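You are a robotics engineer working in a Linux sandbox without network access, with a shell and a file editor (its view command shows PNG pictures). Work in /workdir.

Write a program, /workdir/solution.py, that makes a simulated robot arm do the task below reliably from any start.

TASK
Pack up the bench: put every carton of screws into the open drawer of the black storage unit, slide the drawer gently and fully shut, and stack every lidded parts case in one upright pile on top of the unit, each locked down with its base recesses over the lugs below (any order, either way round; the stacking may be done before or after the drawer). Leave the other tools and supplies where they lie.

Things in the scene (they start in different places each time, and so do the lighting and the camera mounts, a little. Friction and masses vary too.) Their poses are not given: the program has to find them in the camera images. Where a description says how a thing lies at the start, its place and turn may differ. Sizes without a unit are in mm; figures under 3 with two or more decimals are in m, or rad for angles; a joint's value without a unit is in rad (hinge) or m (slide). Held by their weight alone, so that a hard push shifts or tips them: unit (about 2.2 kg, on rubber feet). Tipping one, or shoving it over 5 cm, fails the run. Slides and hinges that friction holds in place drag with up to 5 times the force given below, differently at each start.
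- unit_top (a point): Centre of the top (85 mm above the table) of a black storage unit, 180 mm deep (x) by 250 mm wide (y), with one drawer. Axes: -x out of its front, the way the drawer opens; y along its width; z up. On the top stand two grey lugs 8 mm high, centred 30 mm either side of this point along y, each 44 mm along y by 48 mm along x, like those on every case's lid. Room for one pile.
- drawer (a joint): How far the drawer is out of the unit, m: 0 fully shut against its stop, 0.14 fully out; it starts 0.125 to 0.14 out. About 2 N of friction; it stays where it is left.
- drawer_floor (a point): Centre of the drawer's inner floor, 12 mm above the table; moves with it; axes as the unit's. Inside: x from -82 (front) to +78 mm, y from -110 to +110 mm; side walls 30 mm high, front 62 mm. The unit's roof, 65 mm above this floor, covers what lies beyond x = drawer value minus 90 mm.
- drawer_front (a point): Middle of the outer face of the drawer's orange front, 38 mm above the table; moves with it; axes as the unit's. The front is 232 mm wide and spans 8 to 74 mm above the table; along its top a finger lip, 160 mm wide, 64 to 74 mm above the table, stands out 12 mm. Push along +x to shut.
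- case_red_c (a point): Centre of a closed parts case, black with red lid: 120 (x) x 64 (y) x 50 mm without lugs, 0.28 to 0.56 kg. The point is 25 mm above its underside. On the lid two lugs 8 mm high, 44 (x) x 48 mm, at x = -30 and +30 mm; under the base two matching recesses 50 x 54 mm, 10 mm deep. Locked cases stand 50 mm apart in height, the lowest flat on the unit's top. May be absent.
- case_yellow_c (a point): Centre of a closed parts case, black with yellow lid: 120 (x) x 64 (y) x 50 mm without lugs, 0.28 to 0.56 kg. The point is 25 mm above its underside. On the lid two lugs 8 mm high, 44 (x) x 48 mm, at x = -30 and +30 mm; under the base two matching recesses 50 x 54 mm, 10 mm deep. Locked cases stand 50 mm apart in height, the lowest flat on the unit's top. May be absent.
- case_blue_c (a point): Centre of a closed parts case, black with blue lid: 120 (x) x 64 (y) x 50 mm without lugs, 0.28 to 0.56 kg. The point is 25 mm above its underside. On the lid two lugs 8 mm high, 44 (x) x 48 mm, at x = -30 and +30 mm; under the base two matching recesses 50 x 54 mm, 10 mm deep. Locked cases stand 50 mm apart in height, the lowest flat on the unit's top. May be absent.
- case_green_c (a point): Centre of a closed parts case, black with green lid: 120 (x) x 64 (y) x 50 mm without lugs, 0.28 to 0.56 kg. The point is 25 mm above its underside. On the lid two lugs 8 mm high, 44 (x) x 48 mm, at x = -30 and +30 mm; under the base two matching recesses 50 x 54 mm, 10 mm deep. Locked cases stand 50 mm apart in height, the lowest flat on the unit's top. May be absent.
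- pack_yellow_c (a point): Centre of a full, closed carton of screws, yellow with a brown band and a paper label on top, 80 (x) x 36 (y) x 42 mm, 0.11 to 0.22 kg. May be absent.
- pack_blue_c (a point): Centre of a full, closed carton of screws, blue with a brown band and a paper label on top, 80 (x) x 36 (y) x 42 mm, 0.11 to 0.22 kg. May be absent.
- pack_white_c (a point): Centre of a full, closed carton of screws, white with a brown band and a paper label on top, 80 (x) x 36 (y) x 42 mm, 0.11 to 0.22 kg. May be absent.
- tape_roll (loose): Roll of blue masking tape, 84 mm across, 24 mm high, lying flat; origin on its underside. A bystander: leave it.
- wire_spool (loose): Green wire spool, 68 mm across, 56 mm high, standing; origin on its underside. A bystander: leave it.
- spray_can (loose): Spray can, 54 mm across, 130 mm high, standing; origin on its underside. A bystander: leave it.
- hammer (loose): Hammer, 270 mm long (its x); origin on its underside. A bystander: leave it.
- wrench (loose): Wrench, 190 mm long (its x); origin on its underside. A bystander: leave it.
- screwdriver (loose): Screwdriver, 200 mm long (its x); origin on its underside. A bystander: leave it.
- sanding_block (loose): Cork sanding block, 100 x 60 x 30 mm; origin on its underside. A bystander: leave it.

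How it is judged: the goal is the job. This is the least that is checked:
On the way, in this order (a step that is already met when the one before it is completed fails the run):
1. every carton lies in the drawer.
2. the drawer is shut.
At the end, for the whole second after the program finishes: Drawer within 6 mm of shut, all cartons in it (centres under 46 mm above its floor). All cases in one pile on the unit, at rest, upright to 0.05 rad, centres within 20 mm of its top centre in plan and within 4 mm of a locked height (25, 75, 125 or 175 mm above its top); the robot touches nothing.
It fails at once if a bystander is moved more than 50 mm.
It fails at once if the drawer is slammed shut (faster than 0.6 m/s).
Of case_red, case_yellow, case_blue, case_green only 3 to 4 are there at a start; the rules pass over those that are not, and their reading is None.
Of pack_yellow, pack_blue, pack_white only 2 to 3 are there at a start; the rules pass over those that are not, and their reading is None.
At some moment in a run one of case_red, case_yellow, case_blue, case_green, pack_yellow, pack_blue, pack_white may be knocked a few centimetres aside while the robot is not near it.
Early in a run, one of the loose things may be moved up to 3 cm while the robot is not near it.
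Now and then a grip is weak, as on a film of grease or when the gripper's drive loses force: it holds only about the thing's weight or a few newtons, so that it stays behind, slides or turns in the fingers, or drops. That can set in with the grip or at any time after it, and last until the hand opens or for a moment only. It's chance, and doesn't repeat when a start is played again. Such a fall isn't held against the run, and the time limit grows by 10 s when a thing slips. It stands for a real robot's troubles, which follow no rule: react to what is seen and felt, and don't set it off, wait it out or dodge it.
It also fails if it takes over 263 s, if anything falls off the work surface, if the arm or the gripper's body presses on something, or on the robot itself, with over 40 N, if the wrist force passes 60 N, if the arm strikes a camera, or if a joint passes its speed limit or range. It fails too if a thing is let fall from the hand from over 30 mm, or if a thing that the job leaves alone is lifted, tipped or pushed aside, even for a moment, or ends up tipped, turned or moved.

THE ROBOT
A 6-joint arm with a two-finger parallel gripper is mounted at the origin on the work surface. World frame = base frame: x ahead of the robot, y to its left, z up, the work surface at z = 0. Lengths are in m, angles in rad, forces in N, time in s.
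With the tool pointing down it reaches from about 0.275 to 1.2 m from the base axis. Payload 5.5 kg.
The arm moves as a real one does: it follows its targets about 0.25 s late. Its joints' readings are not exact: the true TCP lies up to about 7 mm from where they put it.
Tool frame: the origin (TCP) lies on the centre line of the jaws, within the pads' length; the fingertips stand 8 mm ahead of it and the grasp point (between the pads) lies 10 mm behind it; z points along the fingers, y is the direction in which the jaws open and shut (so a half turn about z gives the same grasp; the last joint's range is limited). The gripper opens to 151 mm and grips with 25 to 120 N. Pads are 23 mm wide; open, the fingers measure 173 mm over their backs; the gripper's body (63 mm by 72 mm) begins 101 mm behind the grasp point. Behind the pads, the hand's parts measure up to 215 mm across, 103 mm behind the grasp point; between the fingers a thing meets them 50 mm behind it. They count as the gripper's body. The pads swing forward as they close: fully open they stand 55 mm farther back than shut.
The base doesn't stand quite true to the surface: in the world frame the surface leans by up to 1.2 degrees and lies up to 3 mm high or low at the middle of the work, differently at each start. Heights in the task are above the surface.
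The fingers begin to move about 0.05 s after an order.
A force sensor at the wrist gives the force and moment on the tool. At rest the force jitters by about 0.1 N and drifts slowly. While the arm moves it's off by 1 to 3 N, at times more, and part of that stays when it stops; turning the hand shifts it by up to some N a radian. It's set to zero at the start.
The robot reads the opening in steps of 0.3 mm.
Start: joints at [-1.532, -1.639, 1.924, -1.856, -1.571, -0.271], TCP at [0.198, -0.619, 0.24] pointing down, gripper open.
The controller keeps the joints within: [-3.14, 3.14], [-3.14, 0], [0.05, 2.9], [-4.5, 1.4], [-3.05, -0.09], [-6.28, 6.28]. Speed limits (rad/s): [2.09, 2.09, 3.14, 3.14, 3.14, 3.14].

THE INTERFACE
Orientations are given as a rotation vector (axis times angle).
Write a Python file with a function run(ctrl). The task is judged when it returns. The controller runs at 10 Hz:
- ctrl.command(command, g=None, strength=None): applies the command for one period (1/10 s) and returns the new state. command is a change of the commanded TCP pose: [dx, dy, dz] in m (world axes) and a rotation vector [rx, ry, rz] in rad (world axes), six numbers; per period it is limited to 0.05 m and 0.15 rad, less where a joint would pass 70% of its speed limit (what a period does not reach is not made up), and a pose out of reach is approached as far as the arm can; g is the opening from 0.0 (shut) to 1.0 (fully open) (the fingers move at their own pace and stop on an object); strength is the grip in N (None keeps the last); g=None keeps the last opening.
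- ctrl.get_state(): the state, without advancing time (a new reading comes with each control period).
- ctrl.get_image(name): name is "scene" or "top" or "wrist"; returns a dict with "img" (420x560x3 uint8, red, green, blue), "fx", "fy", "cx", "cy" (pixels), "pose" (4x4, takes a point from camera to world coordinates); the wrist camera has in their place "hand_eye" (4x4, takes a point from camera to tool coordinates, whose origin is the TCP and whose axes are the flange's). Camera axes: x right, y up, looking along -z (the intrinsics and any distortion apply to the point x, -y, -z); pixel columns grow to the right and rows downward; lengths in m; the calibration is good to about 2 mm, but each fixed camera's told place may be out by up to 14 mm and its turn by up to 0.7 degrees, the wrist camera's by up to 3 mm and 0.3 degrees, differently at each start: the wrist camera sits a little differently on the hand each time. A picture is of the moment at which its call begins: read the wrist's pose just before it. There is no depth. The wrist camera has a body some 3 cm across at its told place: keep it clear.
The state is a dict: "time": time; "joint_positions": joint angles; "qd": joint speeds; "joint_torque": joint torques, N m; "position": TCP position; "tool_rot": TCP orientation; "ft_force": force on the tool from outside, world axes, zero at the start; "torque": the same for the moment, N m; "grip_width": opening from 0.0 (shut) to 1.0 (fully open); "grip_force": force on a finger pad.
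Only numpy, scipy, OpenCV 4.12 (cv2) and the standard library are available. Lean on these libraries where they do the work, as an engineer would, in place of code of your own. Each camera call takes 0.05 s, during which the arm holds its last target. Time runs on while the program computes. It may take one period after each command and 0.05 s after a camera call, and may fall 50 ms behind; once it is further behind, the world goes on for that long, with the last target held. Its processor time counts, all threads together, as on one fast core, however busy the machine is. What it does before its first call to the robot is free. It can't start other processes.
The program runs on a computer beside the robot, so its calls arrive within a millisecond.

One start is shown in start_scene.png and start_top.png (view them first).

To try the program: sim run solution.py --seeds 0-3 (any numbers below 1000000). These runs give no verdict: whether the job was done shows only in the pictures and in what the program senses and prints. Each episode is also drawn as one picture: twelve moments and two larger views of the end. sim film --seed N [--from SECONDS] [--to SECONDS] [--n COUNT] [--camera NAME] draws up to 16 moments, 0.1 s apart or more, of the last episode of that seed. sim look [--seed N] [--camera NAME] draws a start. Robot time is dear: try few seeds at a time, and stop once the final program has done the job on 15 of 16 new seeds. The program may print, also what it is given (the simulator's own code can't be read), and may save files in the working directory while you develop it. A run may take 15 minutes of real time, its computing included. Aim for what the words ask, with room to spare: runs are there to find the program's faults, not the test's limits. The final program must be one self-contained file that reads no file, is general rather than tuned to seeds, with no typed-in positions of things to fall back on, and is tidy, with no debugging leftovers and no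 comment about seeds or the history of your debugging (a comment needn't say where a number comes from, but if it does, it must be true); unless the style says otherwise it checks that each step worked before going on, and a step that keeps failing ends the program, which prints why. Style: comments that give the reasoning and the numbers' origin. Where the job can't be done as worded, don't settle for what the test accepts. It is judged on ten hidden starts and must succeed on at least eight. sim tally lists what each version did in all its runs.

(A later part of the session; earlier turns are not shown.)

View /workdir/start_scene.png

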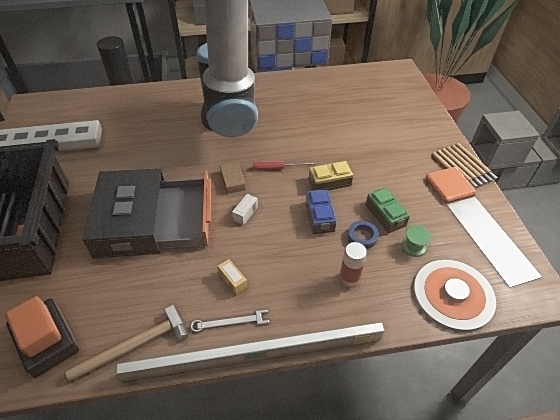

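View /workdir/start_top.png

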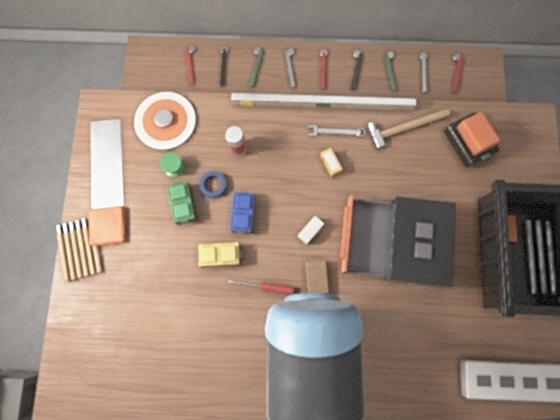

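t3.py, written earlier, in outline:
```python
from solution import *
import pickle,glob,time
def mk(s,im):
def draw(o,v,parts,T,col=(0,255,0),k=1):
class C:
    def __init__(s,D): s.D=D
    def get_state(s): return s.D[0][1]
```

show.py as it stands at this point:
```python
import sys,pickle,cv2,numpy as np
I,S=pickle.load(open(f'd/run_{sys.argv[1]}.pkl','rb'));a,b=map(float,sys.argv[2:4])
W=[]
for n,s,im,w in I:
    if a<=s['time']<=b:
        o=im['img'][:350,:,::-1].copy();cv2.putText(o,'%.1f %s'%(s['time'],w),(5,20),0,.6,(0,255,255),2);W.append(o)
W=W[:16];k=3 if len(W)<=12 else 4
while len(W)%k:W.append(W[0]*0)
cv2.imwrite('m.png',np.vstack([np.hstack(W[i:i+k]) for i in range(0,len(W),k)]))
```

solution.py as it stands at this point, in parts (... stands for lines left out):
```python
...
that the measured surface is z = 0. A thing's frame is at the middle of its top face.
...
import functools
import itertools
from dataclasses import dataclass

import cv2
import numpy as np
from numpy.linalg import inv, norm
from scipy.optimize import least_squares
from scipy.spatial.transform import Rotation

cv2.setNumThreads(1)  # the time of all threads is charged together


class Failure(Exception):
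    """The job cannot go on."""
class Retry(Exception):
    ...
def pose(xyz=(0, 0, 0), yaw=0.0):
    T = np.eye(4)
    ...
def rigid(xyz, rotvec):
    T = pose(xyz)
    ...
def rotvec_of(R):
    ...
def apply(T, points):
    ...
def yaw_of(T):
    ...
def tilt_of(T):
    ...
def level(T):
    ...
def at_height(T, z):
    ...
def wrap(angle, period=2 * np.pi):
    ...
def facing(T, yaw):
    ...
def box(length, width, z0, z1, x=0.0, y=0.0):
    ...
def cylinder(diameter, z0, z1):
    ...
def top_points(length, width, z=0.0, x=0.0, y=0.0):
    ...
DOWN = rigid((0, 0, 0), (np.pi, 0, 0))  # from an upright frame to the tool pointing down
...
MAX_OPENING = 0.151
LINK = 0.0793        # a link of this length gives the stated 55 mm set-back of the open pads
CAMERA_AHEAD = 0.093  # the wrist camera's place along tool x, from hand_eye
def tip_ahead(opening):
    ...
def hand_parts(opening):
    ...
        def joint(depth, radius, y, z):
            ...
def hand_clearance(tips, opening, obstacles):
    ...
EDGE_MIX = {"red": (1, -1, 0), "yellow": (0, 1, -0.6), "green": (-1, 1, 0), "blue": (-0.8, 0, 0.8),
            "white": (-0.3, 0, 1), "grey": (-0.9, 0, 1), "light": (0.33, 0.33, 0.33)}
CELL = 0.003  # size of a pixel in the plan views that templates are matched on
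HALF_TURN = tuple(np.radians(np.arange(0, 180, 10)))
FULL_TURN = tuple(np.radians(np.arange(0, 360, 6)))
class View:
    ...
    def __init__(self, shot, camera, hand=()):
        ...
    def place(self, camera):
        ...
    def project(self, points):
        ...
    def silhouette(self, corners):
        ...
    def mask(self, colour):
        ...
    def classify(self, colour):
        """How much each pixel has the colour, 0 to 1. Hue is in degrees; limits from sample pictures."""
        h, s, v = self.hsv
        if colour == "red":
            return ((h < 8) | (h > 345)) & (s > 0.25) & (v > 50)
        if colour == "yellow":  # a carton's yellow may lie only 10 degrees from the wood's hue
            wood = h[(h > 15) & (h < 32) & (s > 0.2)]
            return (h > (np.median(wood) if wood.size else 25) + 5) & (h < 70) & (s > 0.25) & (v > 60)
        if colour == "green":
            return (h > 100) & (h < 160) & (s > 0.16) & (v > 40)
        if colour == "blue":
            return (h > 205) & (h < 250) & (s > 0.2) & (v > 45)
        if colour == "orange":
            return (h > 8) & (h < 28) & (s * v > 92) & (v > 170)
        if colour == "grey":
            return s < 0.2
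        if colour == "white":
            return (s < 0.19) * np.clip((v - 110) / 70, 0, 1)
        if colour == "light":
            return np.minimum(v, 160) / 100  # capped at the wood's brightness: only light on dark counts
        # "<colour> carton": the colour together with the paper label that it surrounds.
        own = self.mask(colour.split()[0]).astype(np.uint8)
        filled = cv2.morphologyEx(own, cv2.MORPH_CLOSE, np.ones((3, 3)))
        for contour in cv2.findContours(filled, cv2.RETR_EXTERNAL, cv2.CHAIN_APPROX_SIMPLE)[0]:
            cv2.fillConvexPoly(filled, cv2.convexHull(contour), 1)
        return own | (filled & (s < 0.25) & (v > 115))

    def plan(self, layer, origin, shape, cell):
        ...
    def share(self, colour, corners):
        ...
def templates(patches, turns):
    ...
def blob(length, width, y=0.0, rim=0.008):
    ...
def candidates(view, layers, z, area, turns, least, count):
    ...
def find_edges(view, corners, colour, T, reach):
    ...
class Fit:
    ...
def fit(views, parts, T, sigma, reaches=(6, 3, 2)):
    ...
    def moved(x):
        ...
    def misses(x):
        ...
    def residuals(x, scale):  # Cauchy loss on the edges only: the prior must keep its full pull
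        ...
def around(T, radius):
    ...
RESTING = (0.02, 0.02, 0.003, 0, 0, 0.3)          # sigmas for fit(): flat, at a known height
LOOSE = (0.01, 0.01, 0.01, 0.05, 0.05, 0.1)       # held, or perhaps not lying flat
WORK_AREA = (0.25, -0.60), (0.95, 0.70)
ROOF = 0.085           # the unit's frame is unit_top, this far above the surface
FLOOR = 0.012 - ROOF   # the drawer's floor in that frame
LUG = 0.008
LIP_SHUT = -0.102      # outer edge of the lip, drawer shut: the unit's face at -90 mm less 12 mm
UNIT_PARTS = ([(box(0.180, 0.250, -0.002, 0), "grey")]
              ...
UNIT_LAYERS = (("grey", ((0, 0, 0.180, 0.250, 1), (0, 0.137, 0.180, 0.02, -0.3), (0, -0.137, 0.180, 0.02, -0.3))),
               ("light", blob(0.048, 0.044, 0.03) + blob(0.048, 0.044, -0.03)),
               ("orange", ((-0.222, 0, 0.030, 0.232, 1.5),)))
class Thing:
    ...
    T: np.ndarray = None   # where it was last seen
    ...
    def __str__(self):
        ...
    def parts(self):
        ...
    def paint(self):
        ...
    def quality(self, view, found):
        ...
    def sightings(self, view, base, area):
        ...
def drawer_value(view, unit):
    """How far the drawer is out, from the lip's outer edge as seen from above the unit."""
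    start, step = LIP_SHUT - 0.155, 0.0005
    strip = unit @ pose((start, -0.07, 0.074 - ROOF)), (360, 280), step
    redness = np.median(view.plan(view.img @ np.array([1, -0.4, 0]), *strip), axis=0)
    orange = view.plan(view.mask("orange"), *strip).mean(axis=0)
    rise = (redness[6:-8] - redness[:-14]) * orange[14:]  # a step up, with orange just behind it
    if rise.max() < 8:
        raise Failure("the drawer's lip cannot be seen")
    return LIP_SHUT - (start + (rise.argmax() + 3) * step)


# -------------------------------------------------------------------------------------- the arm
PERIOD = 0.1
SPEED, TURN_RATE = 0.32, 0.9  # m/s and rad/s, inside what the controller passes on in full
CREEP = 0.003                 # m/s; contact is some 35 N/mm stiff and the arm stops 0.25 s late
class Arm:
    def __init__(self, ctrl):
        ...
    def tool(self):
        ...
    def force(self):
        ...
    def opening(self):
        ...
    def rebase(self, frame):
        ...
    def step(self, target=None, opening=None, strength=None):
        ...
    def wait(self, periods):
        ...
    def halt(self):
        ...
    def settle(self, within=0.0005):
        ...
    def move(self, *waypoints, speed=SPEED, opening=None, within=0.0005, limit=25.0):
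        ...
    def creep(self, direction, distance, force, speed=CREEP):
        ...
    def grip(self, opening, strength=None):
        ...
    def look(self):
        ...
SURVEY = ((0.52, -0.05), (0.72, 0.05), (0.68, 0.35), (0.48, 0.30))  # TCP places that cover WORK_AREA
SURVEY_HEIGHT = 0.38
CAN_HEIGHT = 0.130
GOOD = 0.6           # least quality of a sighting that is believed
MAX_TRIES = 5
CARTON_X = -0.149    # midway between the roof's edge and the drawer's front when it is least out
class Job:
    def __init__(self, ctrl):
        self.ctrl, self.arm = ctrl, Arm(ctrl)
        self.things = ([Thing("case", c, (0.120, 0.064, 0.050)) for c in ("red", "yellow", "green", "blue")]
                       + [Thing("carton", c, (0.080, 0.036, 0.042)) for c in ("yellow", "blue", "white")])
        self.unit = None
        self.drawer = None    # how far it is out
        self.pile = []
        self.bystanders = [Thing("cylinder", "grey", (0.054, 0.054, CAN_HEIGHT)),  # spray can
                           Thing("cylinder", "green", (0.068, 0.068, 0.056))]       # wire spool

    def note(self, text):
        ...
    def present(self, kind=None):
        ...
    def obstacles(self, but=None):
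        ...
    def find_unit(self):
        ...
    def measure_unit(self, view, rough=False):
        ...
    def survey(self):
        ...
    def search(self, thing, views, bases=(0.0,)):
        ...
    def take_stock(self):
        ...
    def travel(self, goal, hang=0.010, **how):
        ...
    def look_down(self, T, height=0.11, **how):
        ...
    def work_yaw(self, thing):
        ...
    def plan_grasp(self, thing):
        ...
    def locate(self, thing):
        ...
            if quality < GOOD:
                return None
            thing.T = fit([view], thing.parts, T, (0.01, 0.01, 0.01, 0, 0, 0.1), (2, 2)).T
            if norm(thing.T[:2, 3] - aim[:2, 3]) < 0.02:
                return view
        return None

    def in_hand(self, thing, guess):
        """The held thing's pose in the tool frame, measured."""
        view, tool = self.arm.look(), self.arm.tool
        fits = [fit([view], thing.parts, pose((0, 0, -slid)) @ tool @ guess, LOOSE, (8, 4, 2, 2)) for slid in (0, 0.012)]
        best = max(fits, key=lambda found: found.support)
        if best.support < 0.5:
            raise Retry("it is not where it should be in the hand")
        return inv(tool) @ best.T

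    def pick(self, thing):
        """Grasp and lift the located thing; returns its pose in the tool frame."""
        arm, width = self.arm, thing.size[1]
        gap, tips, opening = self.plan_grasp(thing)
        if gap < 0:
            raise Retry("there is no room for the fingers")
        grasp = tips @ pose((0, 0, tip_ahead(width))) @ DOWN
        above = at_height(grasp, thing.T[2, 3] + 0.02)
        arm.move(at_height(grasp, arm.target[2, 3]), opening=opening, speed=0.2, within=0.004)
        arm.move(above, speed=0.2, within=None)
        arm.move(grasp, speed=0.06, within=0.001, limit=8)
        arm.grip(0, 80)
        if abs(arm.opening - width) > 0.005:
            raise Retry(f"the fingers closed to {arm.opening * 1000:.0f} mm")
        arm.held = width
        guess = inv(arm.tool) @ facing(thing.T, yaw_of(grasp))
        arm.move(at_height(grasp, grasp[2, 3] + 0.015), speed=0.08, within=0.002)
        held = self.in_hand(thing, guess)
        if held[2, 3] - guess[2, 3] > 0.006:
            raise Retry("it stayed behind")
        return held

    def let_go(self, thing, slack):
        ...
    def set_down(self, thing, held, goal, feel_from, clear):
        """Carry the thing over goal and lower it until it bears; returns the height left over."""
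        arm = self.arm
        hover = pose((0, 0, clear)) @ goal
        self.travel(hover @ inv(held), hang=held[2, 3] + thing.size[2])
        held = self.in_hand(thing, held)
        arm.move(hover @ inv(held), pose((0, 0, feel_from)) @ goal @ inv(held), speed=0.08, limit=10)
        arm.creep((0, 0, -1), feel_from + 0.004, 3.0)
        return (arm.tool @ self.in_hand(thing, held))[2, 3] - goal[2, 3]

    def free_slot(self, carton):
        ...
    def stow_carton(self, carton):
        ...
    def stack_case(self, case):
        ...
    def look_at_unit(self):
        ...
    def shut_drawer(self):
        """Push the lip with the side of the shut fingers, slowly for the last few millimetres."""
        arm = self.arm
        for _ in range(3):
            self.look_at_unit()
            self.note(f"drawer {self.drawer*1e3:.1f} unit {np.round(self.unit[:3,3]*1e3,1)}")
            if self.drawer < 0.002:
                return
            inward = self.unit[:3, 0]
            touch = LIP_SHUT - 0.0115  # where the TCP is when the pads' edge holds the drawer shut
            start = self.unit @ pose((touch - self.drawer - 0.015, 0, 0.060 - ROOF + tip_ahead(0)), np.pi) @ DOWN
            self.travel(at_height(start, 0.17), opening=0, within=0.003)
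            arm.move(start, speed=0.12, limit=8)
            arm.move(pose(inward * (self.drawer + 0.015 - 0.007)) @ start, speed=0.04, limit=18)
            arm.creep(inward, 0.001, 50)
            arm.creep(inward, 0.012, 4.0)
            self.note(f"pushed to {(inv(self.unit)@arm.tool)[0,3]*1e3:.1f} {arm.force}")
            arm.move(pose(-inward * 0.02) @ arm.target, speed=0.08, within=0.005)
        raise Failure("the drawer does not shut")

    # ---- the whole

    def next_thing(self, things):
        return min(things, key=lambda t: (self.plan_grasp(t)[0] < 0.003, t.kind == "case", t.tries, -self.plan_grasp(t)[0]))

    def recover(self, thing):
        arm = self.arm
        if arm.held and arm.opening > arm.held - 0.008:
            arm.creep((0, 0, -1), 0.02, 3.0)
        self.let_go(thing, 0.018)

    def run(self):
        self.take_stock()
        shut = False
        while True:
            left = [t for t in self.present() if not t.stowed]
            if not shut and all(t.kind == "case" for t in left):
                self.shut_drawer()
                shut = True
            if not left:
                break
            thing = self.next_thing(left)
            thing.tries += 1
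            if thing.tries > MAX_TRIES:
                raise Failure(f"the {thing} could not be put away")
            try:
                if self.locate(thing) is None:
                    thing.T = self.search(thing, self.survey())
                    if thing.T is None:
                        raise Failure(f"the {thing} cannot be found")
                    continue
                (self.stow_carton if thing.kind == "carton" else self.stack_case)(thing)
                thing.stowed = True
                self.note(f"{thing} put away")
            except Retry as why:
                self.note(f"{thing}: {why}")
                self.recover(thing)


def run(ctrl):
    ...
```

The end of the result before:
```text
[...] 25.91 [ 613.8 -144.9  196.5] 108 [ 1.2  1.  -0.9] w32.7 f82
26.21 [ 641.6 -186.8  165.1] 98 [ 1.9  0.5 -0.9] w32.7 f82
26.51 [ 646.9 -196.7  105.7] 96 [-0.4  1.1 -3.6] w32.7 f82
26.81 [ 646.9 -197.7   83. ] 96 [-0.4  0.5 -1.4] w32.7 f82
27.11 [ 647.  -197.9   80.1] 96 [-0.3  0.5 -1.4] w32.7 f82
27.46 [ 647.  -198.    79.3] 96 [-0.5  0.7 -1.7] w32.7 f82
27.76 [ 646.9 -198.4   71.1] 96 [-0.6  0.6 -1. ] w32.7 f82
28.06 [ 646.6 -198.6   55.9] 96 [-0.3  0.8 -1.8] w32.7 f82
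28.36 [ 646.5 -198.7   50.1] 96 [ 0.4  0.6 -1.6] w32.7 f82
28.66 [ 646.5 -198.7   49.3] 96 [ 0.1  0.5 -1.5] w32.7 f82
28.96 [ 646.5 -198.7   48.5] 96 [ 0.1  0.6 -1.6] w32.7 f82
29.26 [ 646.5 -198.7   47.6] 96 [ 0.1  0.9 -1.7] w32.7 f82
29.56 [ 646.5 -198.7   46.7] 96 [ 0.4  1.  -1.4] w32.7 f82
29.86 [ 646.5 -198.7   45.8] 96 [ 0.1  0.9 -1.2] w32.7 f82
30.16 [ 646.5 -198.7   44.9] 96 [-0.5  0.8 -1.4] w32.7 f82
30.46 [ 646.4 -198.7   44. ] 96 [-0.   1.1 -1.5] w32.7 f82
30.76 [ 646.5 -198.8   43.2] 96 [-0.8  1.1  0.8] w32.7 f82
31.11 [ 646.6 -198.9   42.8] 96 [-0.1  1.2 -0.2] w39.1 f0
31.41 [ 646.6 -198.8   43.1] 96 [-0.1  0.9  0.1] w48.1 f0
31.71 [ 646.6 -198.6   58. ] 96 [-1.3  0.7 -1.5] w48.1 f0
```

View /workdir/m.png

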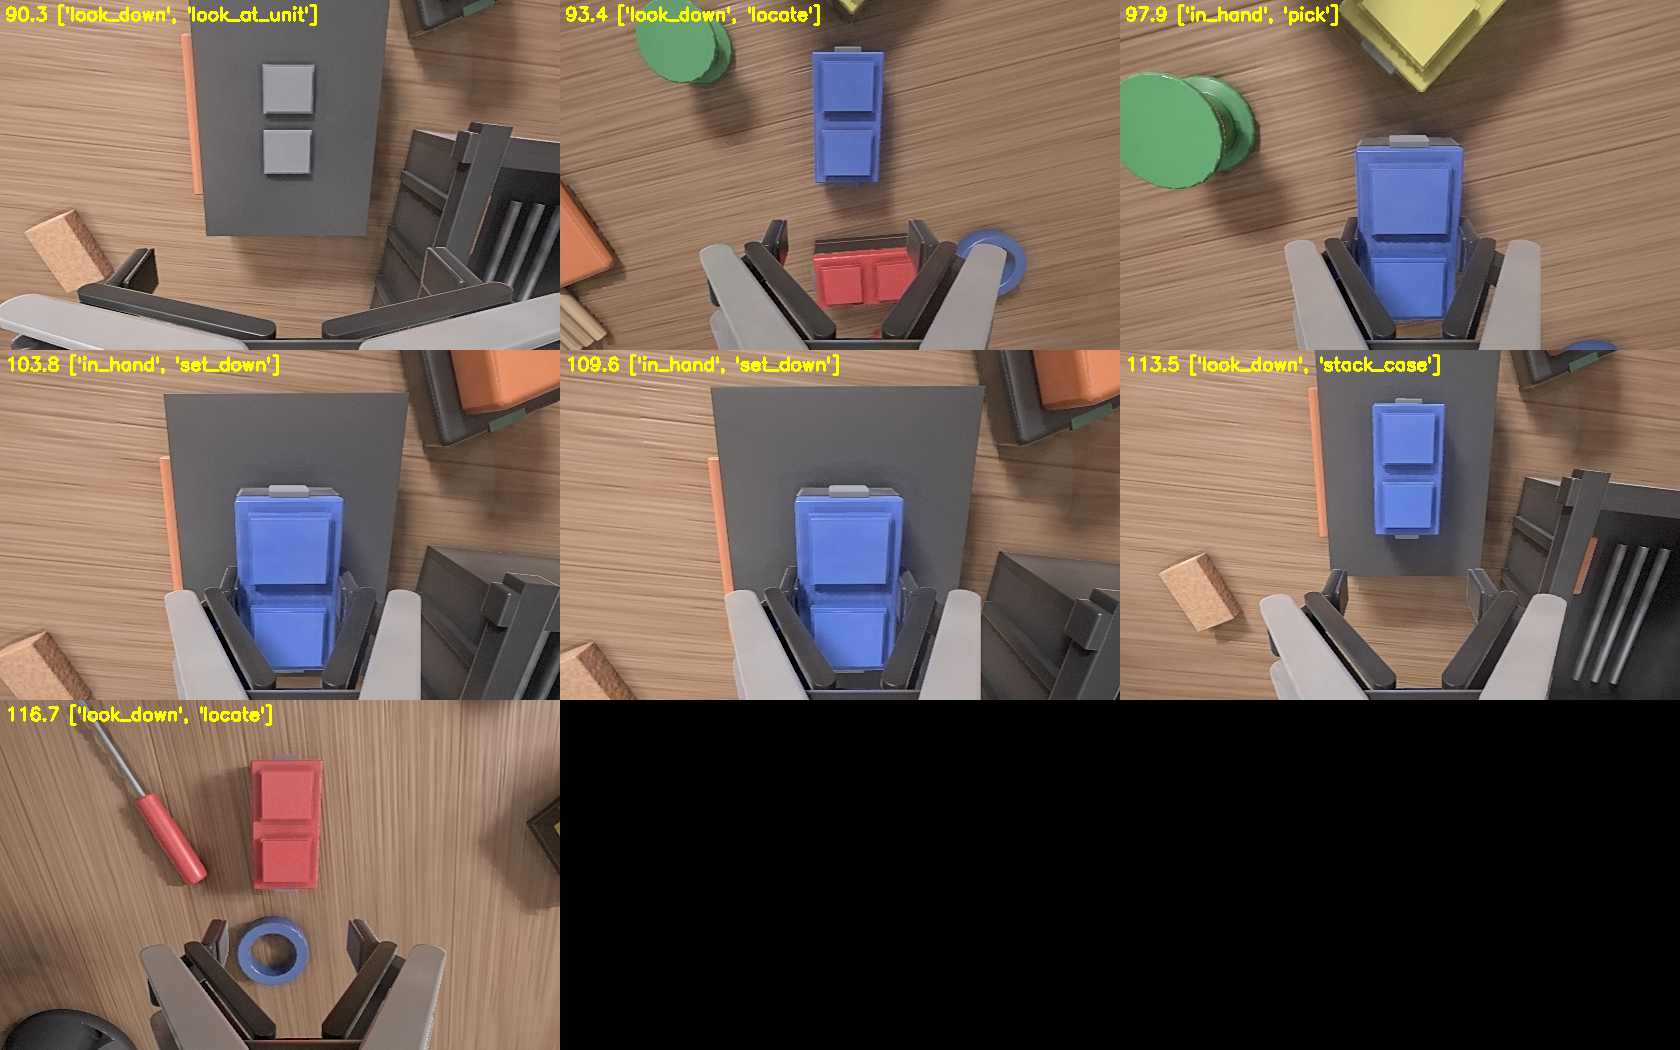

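```bash
cd /workdir; cat > t6.py <<'E'
from t3 import *
np.set_printoptions(precision=1,suppress=True,linewidth=200)
O=[]
for seed in '12':
  I,S=pickle.load(open(f'd/run_{seed}.pkl','rb'));J=Job(C([(0,I[0][1],I[0][2])]))
  for n,s,im,w in I:
    if w[0]=='in_hand':
        v=mk(s,im);tool=rigid(s['position'],s['tool_rot']);wd=s['grip_width']*.151
        best=None
        for th in J.things:
            if abs(th.size[1]-wd)>.008: continue
            g=pose((0,0,tip_ahead(th.size[1])-.022))@DOWN
            r=fit([v],th.parts,tool@g,LOOSE,(8,4,2,2));q=th.quality(v,r)
            if best is None or q>best[0]:best=q,r,th,g
        q,r,th,g=best;d=inv(tool@g)@r.T
        print(seed,'%.1f'%s['time'],th,'%.2f %.2f %.2f'%(q,r.support,r.visible),d[:3,3]*1e3,np.degrees(rotvec_of(d)))
        if th.kind=='carton' and len(O)<15:
            o=cv2.resize(v.img[...,::-1]//(2-v.clear[...,None]),None,fx=2,fy=2,interpolation=cv2.INTER_CUBIC);draw(o,v,th.parts,r.T,k=2);O.append(o[260:660,420:760])
    if w[1]=='look_at_unit':
        v=mk(s,im);u=pose({'1':(.5895,-.357,.091),'2':(.519,-.323,.081)}[seed],np.radians({'1':-83.7,'2':-102.2}[seed]))
        u=fit([v],UNIT_PARTS,u,(0.02, 0.02, 0.01, 0, 0, 0.1), (8, 4, 2, 2)).T
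        print(drawer_value(v,u));P=np.median(v.plan(v.img,u@pose((-.255,-.07,-.011)),(25,70),.002),axis=0).T;print(P.astype(int))
cv2.imwrite('m2.png',np.vstack([np.hstack(O[i:i+5]) for i in (0,5,10)]))
E
python3 t6.py; python3 show.py 1 122 140
```

View /workdir/m.png

View /workdir/m2.png

```text
1 23.7 blue carton 0.33 0.56 0.45 [-1.7  3.6 -3.1] [-0.1 -0.9  0.4]
1 27.1 blue carton 0.40 0.67 0.45 [-0.3  3.5 -1.5] [ 0.7 -0.1  0.1]
1 31.0 blue carton 0.41 0.67 0.47 [6.1 4.8 8.1] [-0.5 -0.5 -0. ]
1 39.8 white carton 0.39 0.81 0.46 [-0.8  3.5 -1.4] [-0.  -0.5  0.1]
1 42.8 white carton 0.51 1.00 0.46 [-1.1  3.4 -2. ] [-0.5 -0.8  0. ]
1 46.9 white carton 0.51 1.00 0.46 [-0.8  3.5 -1.6] [-0.4 -0.8  0.1]
1 56.9 yellow carton 0.45 0.78 0.47 [-1.   3.4 -2.1] [ 0.1 -0.8  0.2]
1 59.8 yellow carton 0.60 1.00 0.45 [-1.   3.4 -1.9] [ 0.1 -0.8 -0. ]
1 63.9 yellow carton 0.60 1.00 0.46 [-0.6  3.4 -1.4] [ 0.3 -0.9  0.1]
0.1295
[[197 197 197 198 199 198 197 197 197 196 195 198 231 250 254 254 255 222 236 255 255 247 151 141 142]
 [158 159 159 159 160 159 158 158 158 158 156 152 169 171 169 169 171 138 154 172 173 172  86  84  87]
 [130 130 131 131 132 131 130 130 130 129 128 122 136 133 128 129 133 101 117 133 134 134  55  55  59]]
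1.3877787807814457e-17
[[188 189 189 190 190 189 190 190 190 191 191 190 191 190 190 190 190 190 191 191 191 190 190 190 190]
 [151 152 152 153 153 153 153 153 154 154 154 154 154 154 153 153 154 154 155 155 154 154 154 154 154]
 [124 125 125 125 125 126 125 126 126 126 126 126 126 126 125 126 127 126 127 127 127 126 127 127 127]]
1 97.9 blue case 0.52 0.90 0.44 [ 0.6  3.7 -2.3] [0.  0.5 0.1]
1 103.8 blue case 0.56 0.96 0.44 [ 0.5  3.8 -2.8] [-0.2  0.1  0.1]
1 109.6 blue case 0.55 0.95 0.44 [ 0.6  3.7 -2.5] [-0.1  0.4  0.2]
1 179.0 red case 0.55 0.97 0.42 [ 0.   3.5 -1. ] [ 0.6 -0.4  0.1]
1 185.1 red case 0.50 0.86 0.44 [ 1.   3.8 -1. ] [-0.3 -0.7  0.2]
1 190.5 red case 0.50 0.86 0.44 [ 1.   3.7 -0.9] [ 0.4 -0.7  0.3]
2 21.8 yellow carton 0.59 1.00 0.44 [-0.9  0.9 -1.7] [ 0.1 -0.5 -0. ]
2 24.3 yellow carton 0.42 0.77 0.41 [-1.8 -0.  -4.4] [-0.6  2.4  0.7]
2 28.6 yellow carton 0.46 0.78 0.44 [-0.7  0.9 -1.2] [ 0.4 -0.3  0.1]
2 37.2 white carton 0.56 1.00 0.44 [-0.3  0.9 -2.5] [ 0.3 -0.6 -0. ]
2 39.8 white carton 0.41 0.74 0.42 [-3.   1.  -7.6] [0.6 1.5 0.3]
2 44.3 white carton 0.48 0.92 0.44 [-0.5  0.8 -2.5] [ 0.4 -0.7  0.2]
0.12100000000000001
[[190 189 189 191 189 189 188 188 189 185 251 250 252 251 249 182 242 253 253 234 119 121 120 116 115]
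 [152 153 152 152 151 151 150 150 148 141 204 186 180 177 177 113 179 181 181 168  64  70  70  71  70]
 [127 127 126 127 125 126 125 126 124 116 178 155 145 142 142  82 148 147 147 138  36  46  48  48  49]]
1.3877787807814457e-17
[[179 177 178 176 179 178 179 179 179 179 178 179 178 178 181 183 184 185 186 187 187 186 186 187 186]
 [144 143 143 142 143 143 144 144 144 144 143 144 143 143 147 148 149 150 152 152 152 152 151 152 152]
 [120 119 118 119 119 118 120 121 121 122 120 120 122 120 122 124 124 126 127 128 127 127 128 127 127]]
2 76.4 yellow case 0.51 0.88 0.43 [ 0.7  1.3 -2.1] [-0.9  1.6 -0.1]
2 81.9 yellow case 0.45 0.78 0.43 [ 1.1  1.3 -0.2] [-0.3  0.4 -0.2]
2 86.9 yellow case 0.55 0.97 0.42 [-0.3  1.3 -1. ] [-0.5 -0.4 -0.2]
2 98.4 blue case 0.54 0.95 0.43 [ 0.2  0.9 -2. ] [0.5 0.1 0. ]
2 104.4 blue case 0.53 0.93 0.42 [-0.2  1.1 -1.7] [-0.7 -0.4  0. ]
2 109.9 blue case 0.52 0.93 0.42 [-0.2  1.1 -1.7] [-0.3 -0.1 -0. ]
2 121.6 green case 0.56 1.00 0.42 [-0.3  1.1 -1.6] [-0.7  0.1 -0.1]
2 127.2 green case 0.52 0.95 0.41 [ 0.   0.9 -1. ] [ 0.4  0.6 -0. ]
2 132.9 green case 0.56 1.00 0.42 [-0.   0.9 -1.1] [0.1 1.  0. ]
```

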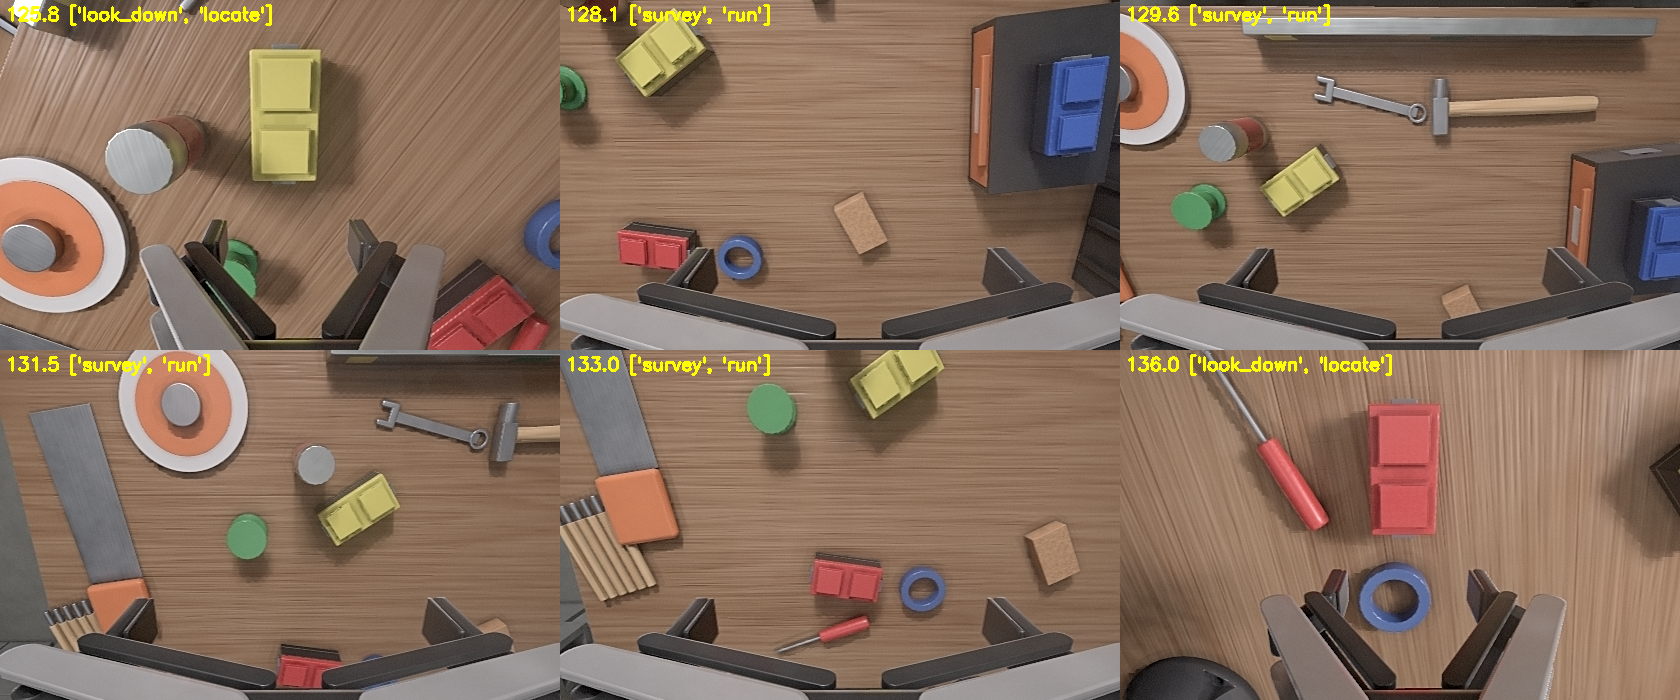

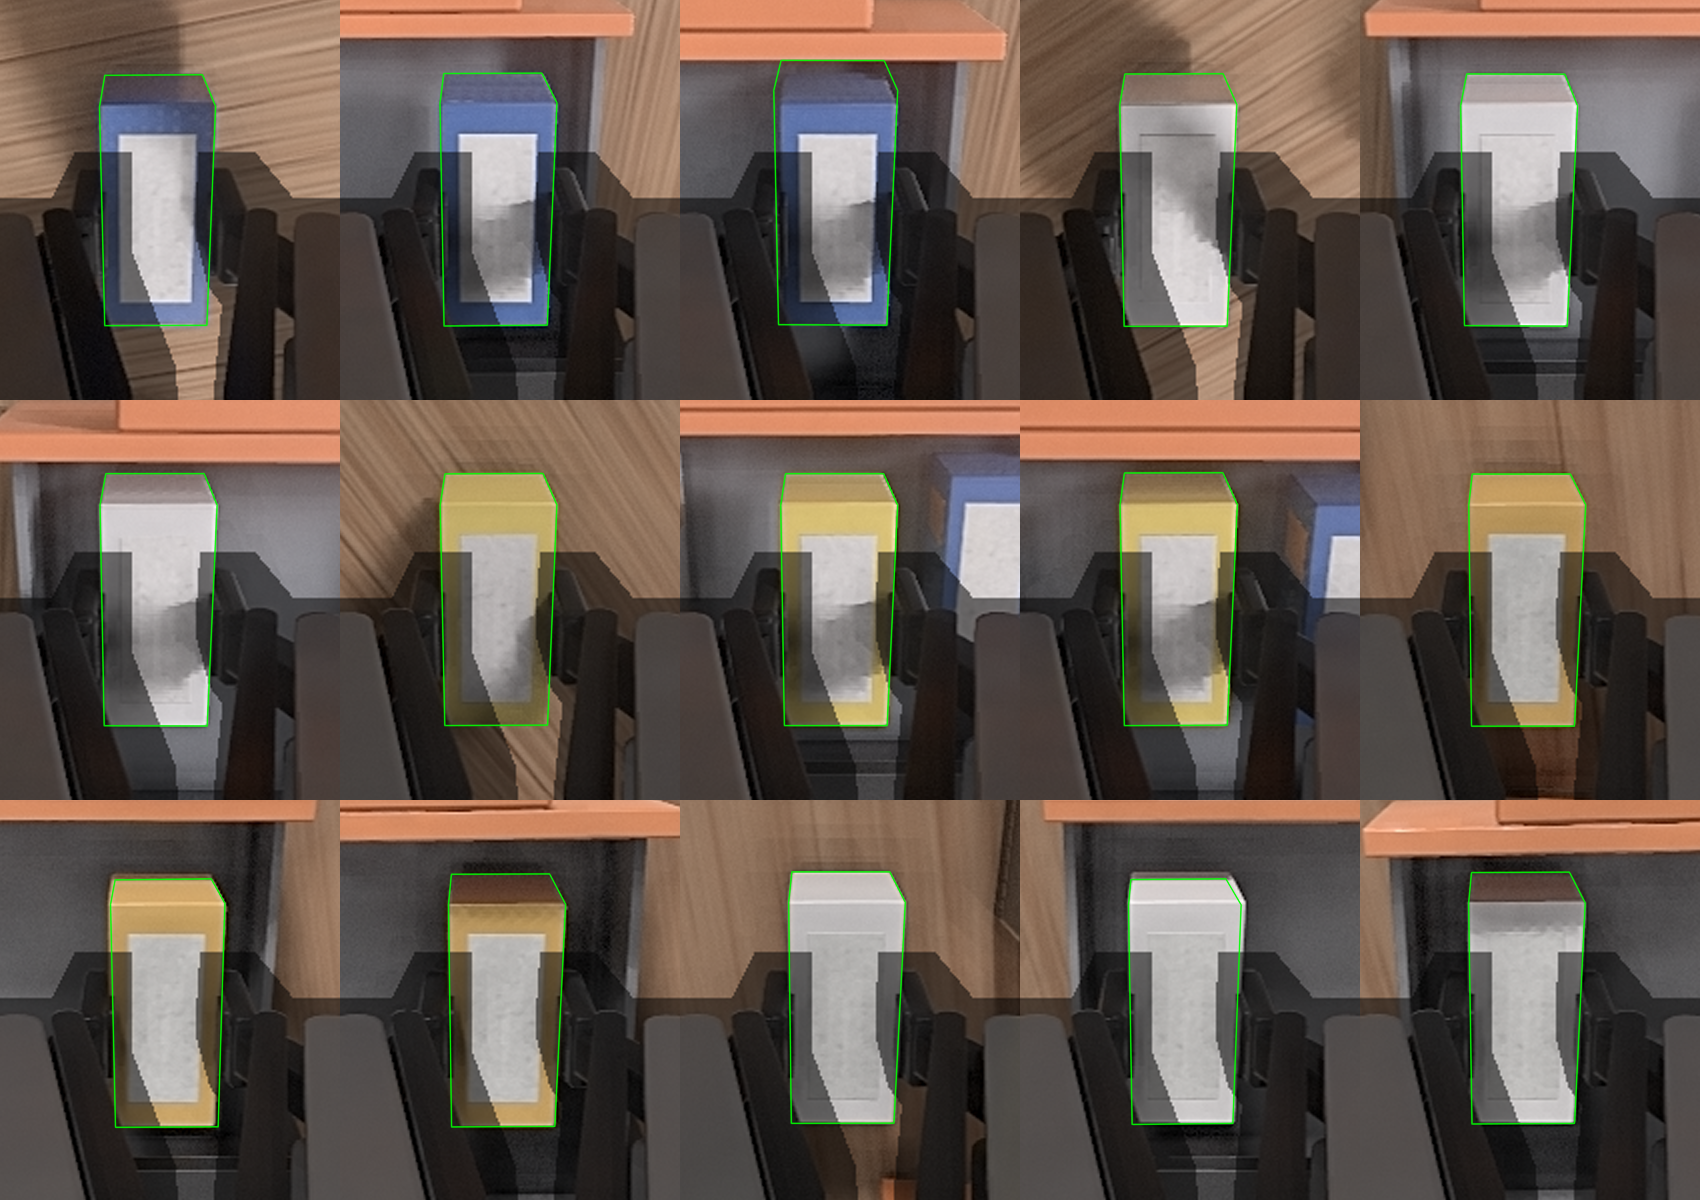

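```bash
cd /workdir; cat > t7.py <<'E'
from t3 import *
np.set_printoptions(precision=1,suppress=True,linewidth=200)
I,S=pickle.load(open(f'd/run_1.pkl','rb'));J=Job(C([(0,I[0][1],I[0][2])]))
n,s,im,w=[i for i in I if abs(i[1]['time']-125.8)<.1][0];v=mk(s,im);th=J.things[1]
o=cv2.resize(v.img[...,::-1],None,fx=3,fy=3,interpolation=cv2.INTER_CUBIC)
for T in candidates(v,[('yellow',blob(.12,.064))],.05,around(pose((.66,.22,0)),.17),HALF_TURN,.25,3):
    r=fit([v],th.parts,T,RESTING);print(T[:3,3]*1e3,r.T[:3,3]*1e3,r.support,r.visible,th.quality(v,r));draw(o,v,th.parts,r.T,k=3);draw(o,v,th.parts,T,(0,0,255),k=3)
cv2.imwrite('m.png',np.hstack([o[:700,500:1200],cv2.cvtColor(cv2.resize(v.mask('yellow')*255,None,fx=3,fy=3),8).astype(np.uint8)[:700,500:1200]]))
print(v.img[100,244:266].T)
E
python3 t7.py
```

View /workdir/m.png

```text
[643. 251.  50.] [639.3 246.8  49.5] 0.04918032786885246 1.0 0.03812519578155999
[676. 224.  50.] [675.1 227.9  51.2] 0.5190839694656488 1.0 0.48686950694719006
[667. 182.  50.] [666.8 174.7  50. ] 0.26277372262773724 1.0 0.1459616083823012
[[143 144 155 161 144 132 178 226 218 198 195 181 182 177 182 184 187 205 209 204 208 203]
 [116 117 129 136 120 110 159 210 204 185 183 169 171 166 171 173 176 194 198 193 196 192]
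 [ 92  94 105 109  89  71 109 150 136 113 110  97  99  94 101 102 105 121 124 118 121 116]]
```

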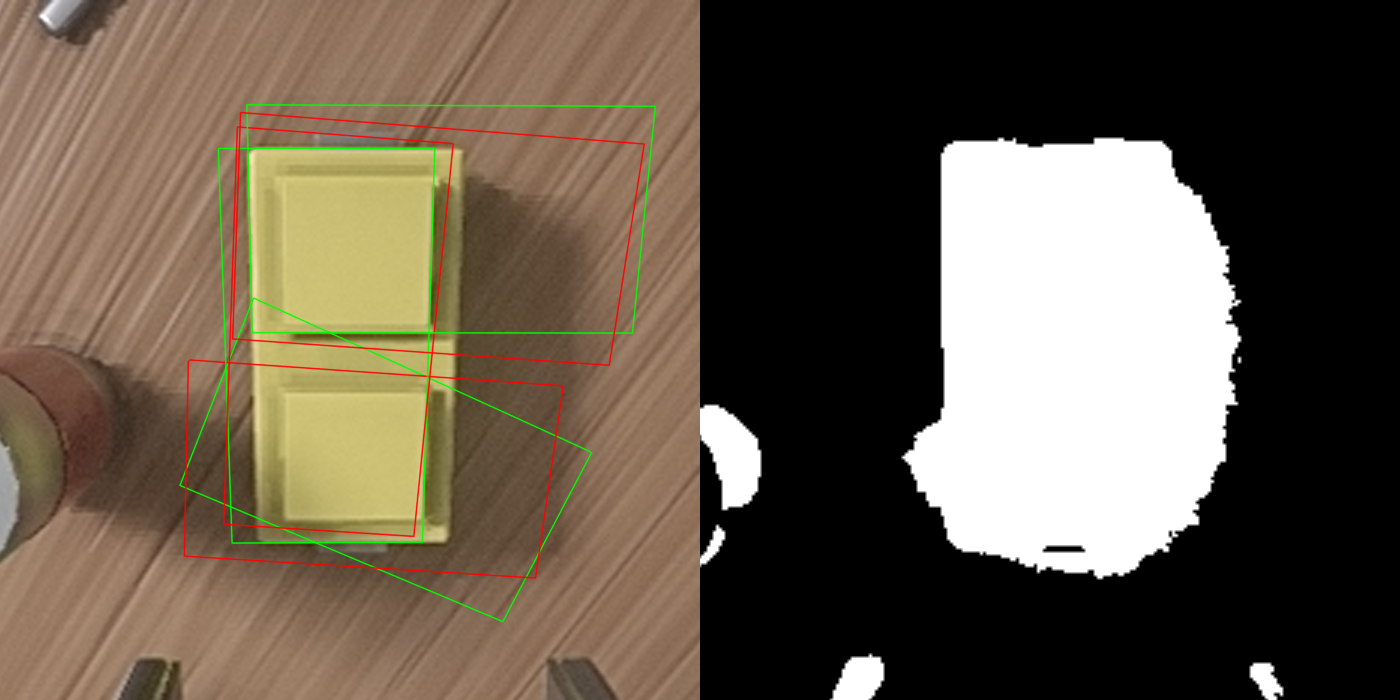

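```bash
cd /workdir; cat > ed.py <<'E'
s=open('solution.py').read()
def rep(a,b):
    global s
    assert s.count(a)>=1,a
    s=s.replace(a,b)
def cut(a,b,new=''):
    global s
    i=s.index(a);j=s.index(b,i);s=s[:i]+new+s[j:]
def save(): open('solution.py','w').write(s)
E
python3 - <<'E'
exec(open('ed.py').read())
cut('        if colour == "yellow":','        if colour == "green"','''        if colour == "yellow":
            # A carton's hue may lie only 10 degrees from the wood's, and bounced light tints the
            # shadows as much, so the step in hue is weighted by the chroma, which shadows lack.
            wood = h[(h > 15) & (h < 32) & (s > 0.2)]
            return ((h - (np.median(wood) if wood.size else 25)) * s * v > 420) & (h < 70)
''')
cut('    orange = view.plan','\n\n# ------','''    orange = view.plan(view.mask("orange"), *strip).mean(axis=0)
    rise = redness[6:] - redness[:-6]
    # The outermost step up that has orange behind it; the groove behind the lip makes another.
    for i in find_peaks(rise, height=14)[0]:
        if orange[i + 6:i + 30].mean() > 0.25:
            return LIP_SHUT - (start + (i + 3) * step)
    raise Failure("the drawer's lip cannot be seen")
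''')
rep("from scipy.spatial","from scipy.signal import find_peaks\nfrom scipy.spatial")
rep('''    @property
    def paint''','''    @property
    def held_parts(self):
        """The fingers hide half the outline, so a carton's top face and label (60 x 24 mm) help out."""
        if self.kind == "case":
            return self.parts
        label = [] if self.colour == "white" else [(box(0.060, 0.024, 0, 0), "light")]
        return self.parts + [(box(*self.size[:2], 0, 0), self.colour)] + label

    @property
    def paint''')
cut('    def in_hand','    def pick','''    def in_hand(self, thing, guess):
        """The held thing's pose in the tool frame, measured; it may have slid down since the guess."""
        view, tool = self.arm.look(), self.arm.tool
        fits = [fit([view], thing.held_parts, pose((0, 0, -slid)) @ tool @ guess, LOOSE, (8, 4, 2, 2))
                for slid in (0, 0.012)]
        best = max(fits, key=lambda found: found.support)
        d=inv(tool@guess)@best.T
        if norm(d[:3,3])>.003 or norm(rotvec_of(d))>.03 or best.support<.6: self.note(f"   hand {best.support:.2f} {np.round(d[:3,3]*1e3,1)} {np.round(np.degrees(rotvec_of(d)),1)}")
        if best.support < 0.45:
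            raise Retry("it is not where it should be in the hand")
        return inv(tool) @ best.T

''')
rep("arm.grip(0, 80)","arm.grip(0, 60)")
rep("        arm.held = width\n","        arm.held, self.grasp = width, grasp\n")
rep("        self.pile = []\n","        self.pile = []\n        self.grasp = None     # where the hand took hold of what it holds\n")
rep("grasp[2, 3] + 0.015), speed=0.08, within=0.002)","grasp[2, 3] + 0.015), speed=0.08, within=0.002, limit=45)")
rep("feel_from + 0.004, 3.0)","feel_from + 0.006, 3.0)")
rep("speed=0.04, limit=18)","speed=0.04, within=None, limit=18)")
rep("            arm.creep(inward, 0.001, 50)\n","            arm.wait(5)\n")
rep("arm.creep(inward, 0.012, 4.0)","arm.creep(inward, 0.016, 4.0, speed=0.005)")
cut("    def recover","    def run",'''    def recover(self, thing):
        """Leave the hand empty: what it still holds goes back where it came from."""
        arm = self.arm
        try:
            if arm.held and arm.opening > arm.held - 0.008:
                if norm(arm.target[:3, 3] - self.grasp[:3, 3]) > 0.025:
                    self.travel(pose((0, 0, 0.025)) @ self.grasp, hang=thing.size[2] + 0.02)
                arm.creep((0, 0, -1), arm.target[2, 3] - self.grasp[2, 3], 3.0, speed=0.004)
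        except Retry:
            if arm.opening > arm.held - 0.008:
                raise
        self.let_go(thing, 0.018)

''')
rep('''                    thing.T = self.search(thing, self.survey())
''','''                    self.note(f"{thing} lost")
                    thing.T = self.search(thing, self.survey())
''')
save()
E
python3 t3.py | grep -e '^yellow' ; python3 t6.py | grep -v '\['; sed -i 's/th.parts,tool@g/th.held_parts,tool@g/' t6.py; python3 t6.py | grep carton
```

```text
yellow case [663.4 224.   49.8] 0.96 0.99 1.00 0.95 0.42!
yellow carton [614.2 -39.3  43.4] 0.94 1.00 0.36! 0.57 0.56 0.38! 0.36! 0.39! 0.53! 0.76
yellow case [547.5  86.2  49.7] 0.84 1.00 0.70 0.86 0.90
yellow carton [638.6 -12.5  43.5] 0.80 0.35! 1.00 0.35! 0.36! 0.91 0.36! 0.36! 0.72 0.37! 0.71 0.40!
yellow case [603.3 205.1  53.9] 0.91 0.97 0.93 1.00
yellow carton None 0.41! 0.38! 0.39! 0.36!
yellow case [599.3 276.5  50.1] 0.94 0.94 0.36! 1.00 1.00
yellow carton [588.6  64.8  44.4] 0.68 0.68 0.95 0.50! 1.00 0.40! 0.37! 0.40! 0.96
yellow case None 
yellow carton [585.2 -13.5  41.1] 0.57 1.00 0.48! 0.43!
yellow case [460.  484.5  59. ] 0.58 0.64 0.50! 0.95
yellow carton [609.  119.1  48.1] 0.83 0.50! 0.66 0.87 0.39! 0.36! 0.87
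yellow case [479.3 240.9  56.1] 1.00 0.98 0.99
yellow carton [460.   16.5  45.1] 0.83 0.50! 0.87 0.80 0.39! 0.38! 0.38! 0.37!
yellow case [535.  377.6  52.8] 0.61 1.00 1.00
yellow carton [641.4 -59.6  44.8] 0.81 1.00 0.37! 0.46! 0.43! 0.38! 0.41!
0.1295
1.3877787807814457e-17
0.134
1.3877787807814457e-17
1 23.7 blue carton 0.42 0.76 0.43 [-0.4  3.6 -1.5] [1.2 0.2 0.2]
1 27.1 blue carton 0.48 0.85 0.43 [-0.3  3.5 -1.5] [0.4 0.2 0.2]
1 31.0 blue carton 0.44 0.77 0.44 [3.5 4.8 8. ] [-1.3 -5.3  0.8]
1 39.8 white carton 0.42 0.91 0.44 [-0.9  3.5 -1.4] [ 0.1 -0.9  0.2]
1 42.8 white carton 0.48 1.00 0.43 [-0.3  3.4 -1.6] [-0.3  0.4 -0.1]
1 46.9 white carton 0.48 0.99 0.44 [-0.5  3.5 -1.5] [-0.3 -0.3  0. ]
1 56.9 yellow carton 0.39 0.73 0.43 [-0.2  3.5 -0.7] [0.4 0.2 0. ]
1 59.8 yellow carton 0.54 0.93 0.43 [-0.2  3.4 -1.4] [ 0.4  0.2 -0.1]
1 63.9 yellow carton 0.56 0.99 0.43 [-0.3  3.4 -1. ] [ 0.6 -0.6  0.1]
2 21.8 yellow carton 0.49 0.88 0.42 [-0.3  0.9 -1.3] [ 0.4  0.3 -0.1]
2 24.3 yellow carton 0.46 0.83 0.41 [-1.3  0.8 -3.9] [0.6 2.8 0.1]
2 28.6 yellow carton 0.51 0.92 0.42 [-0.3  0.9 -0.8] [ 1.   0.2 -0.1]
2 37.2 white carton 0.55 0.99 0.43 [ 0.4  1.  -2.2] [ 0.4  0.5 -0.1]
2 39.8 white carton 0.41 0.78 0.40 [-1.3 -0.3 -6.8] [-1.2  3.8  0.8]
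2 44.3 white carton 0.47 0.95 0.42 [-0.1  0.9 -2.3] [ 0.5 -0.2  0.1]
```

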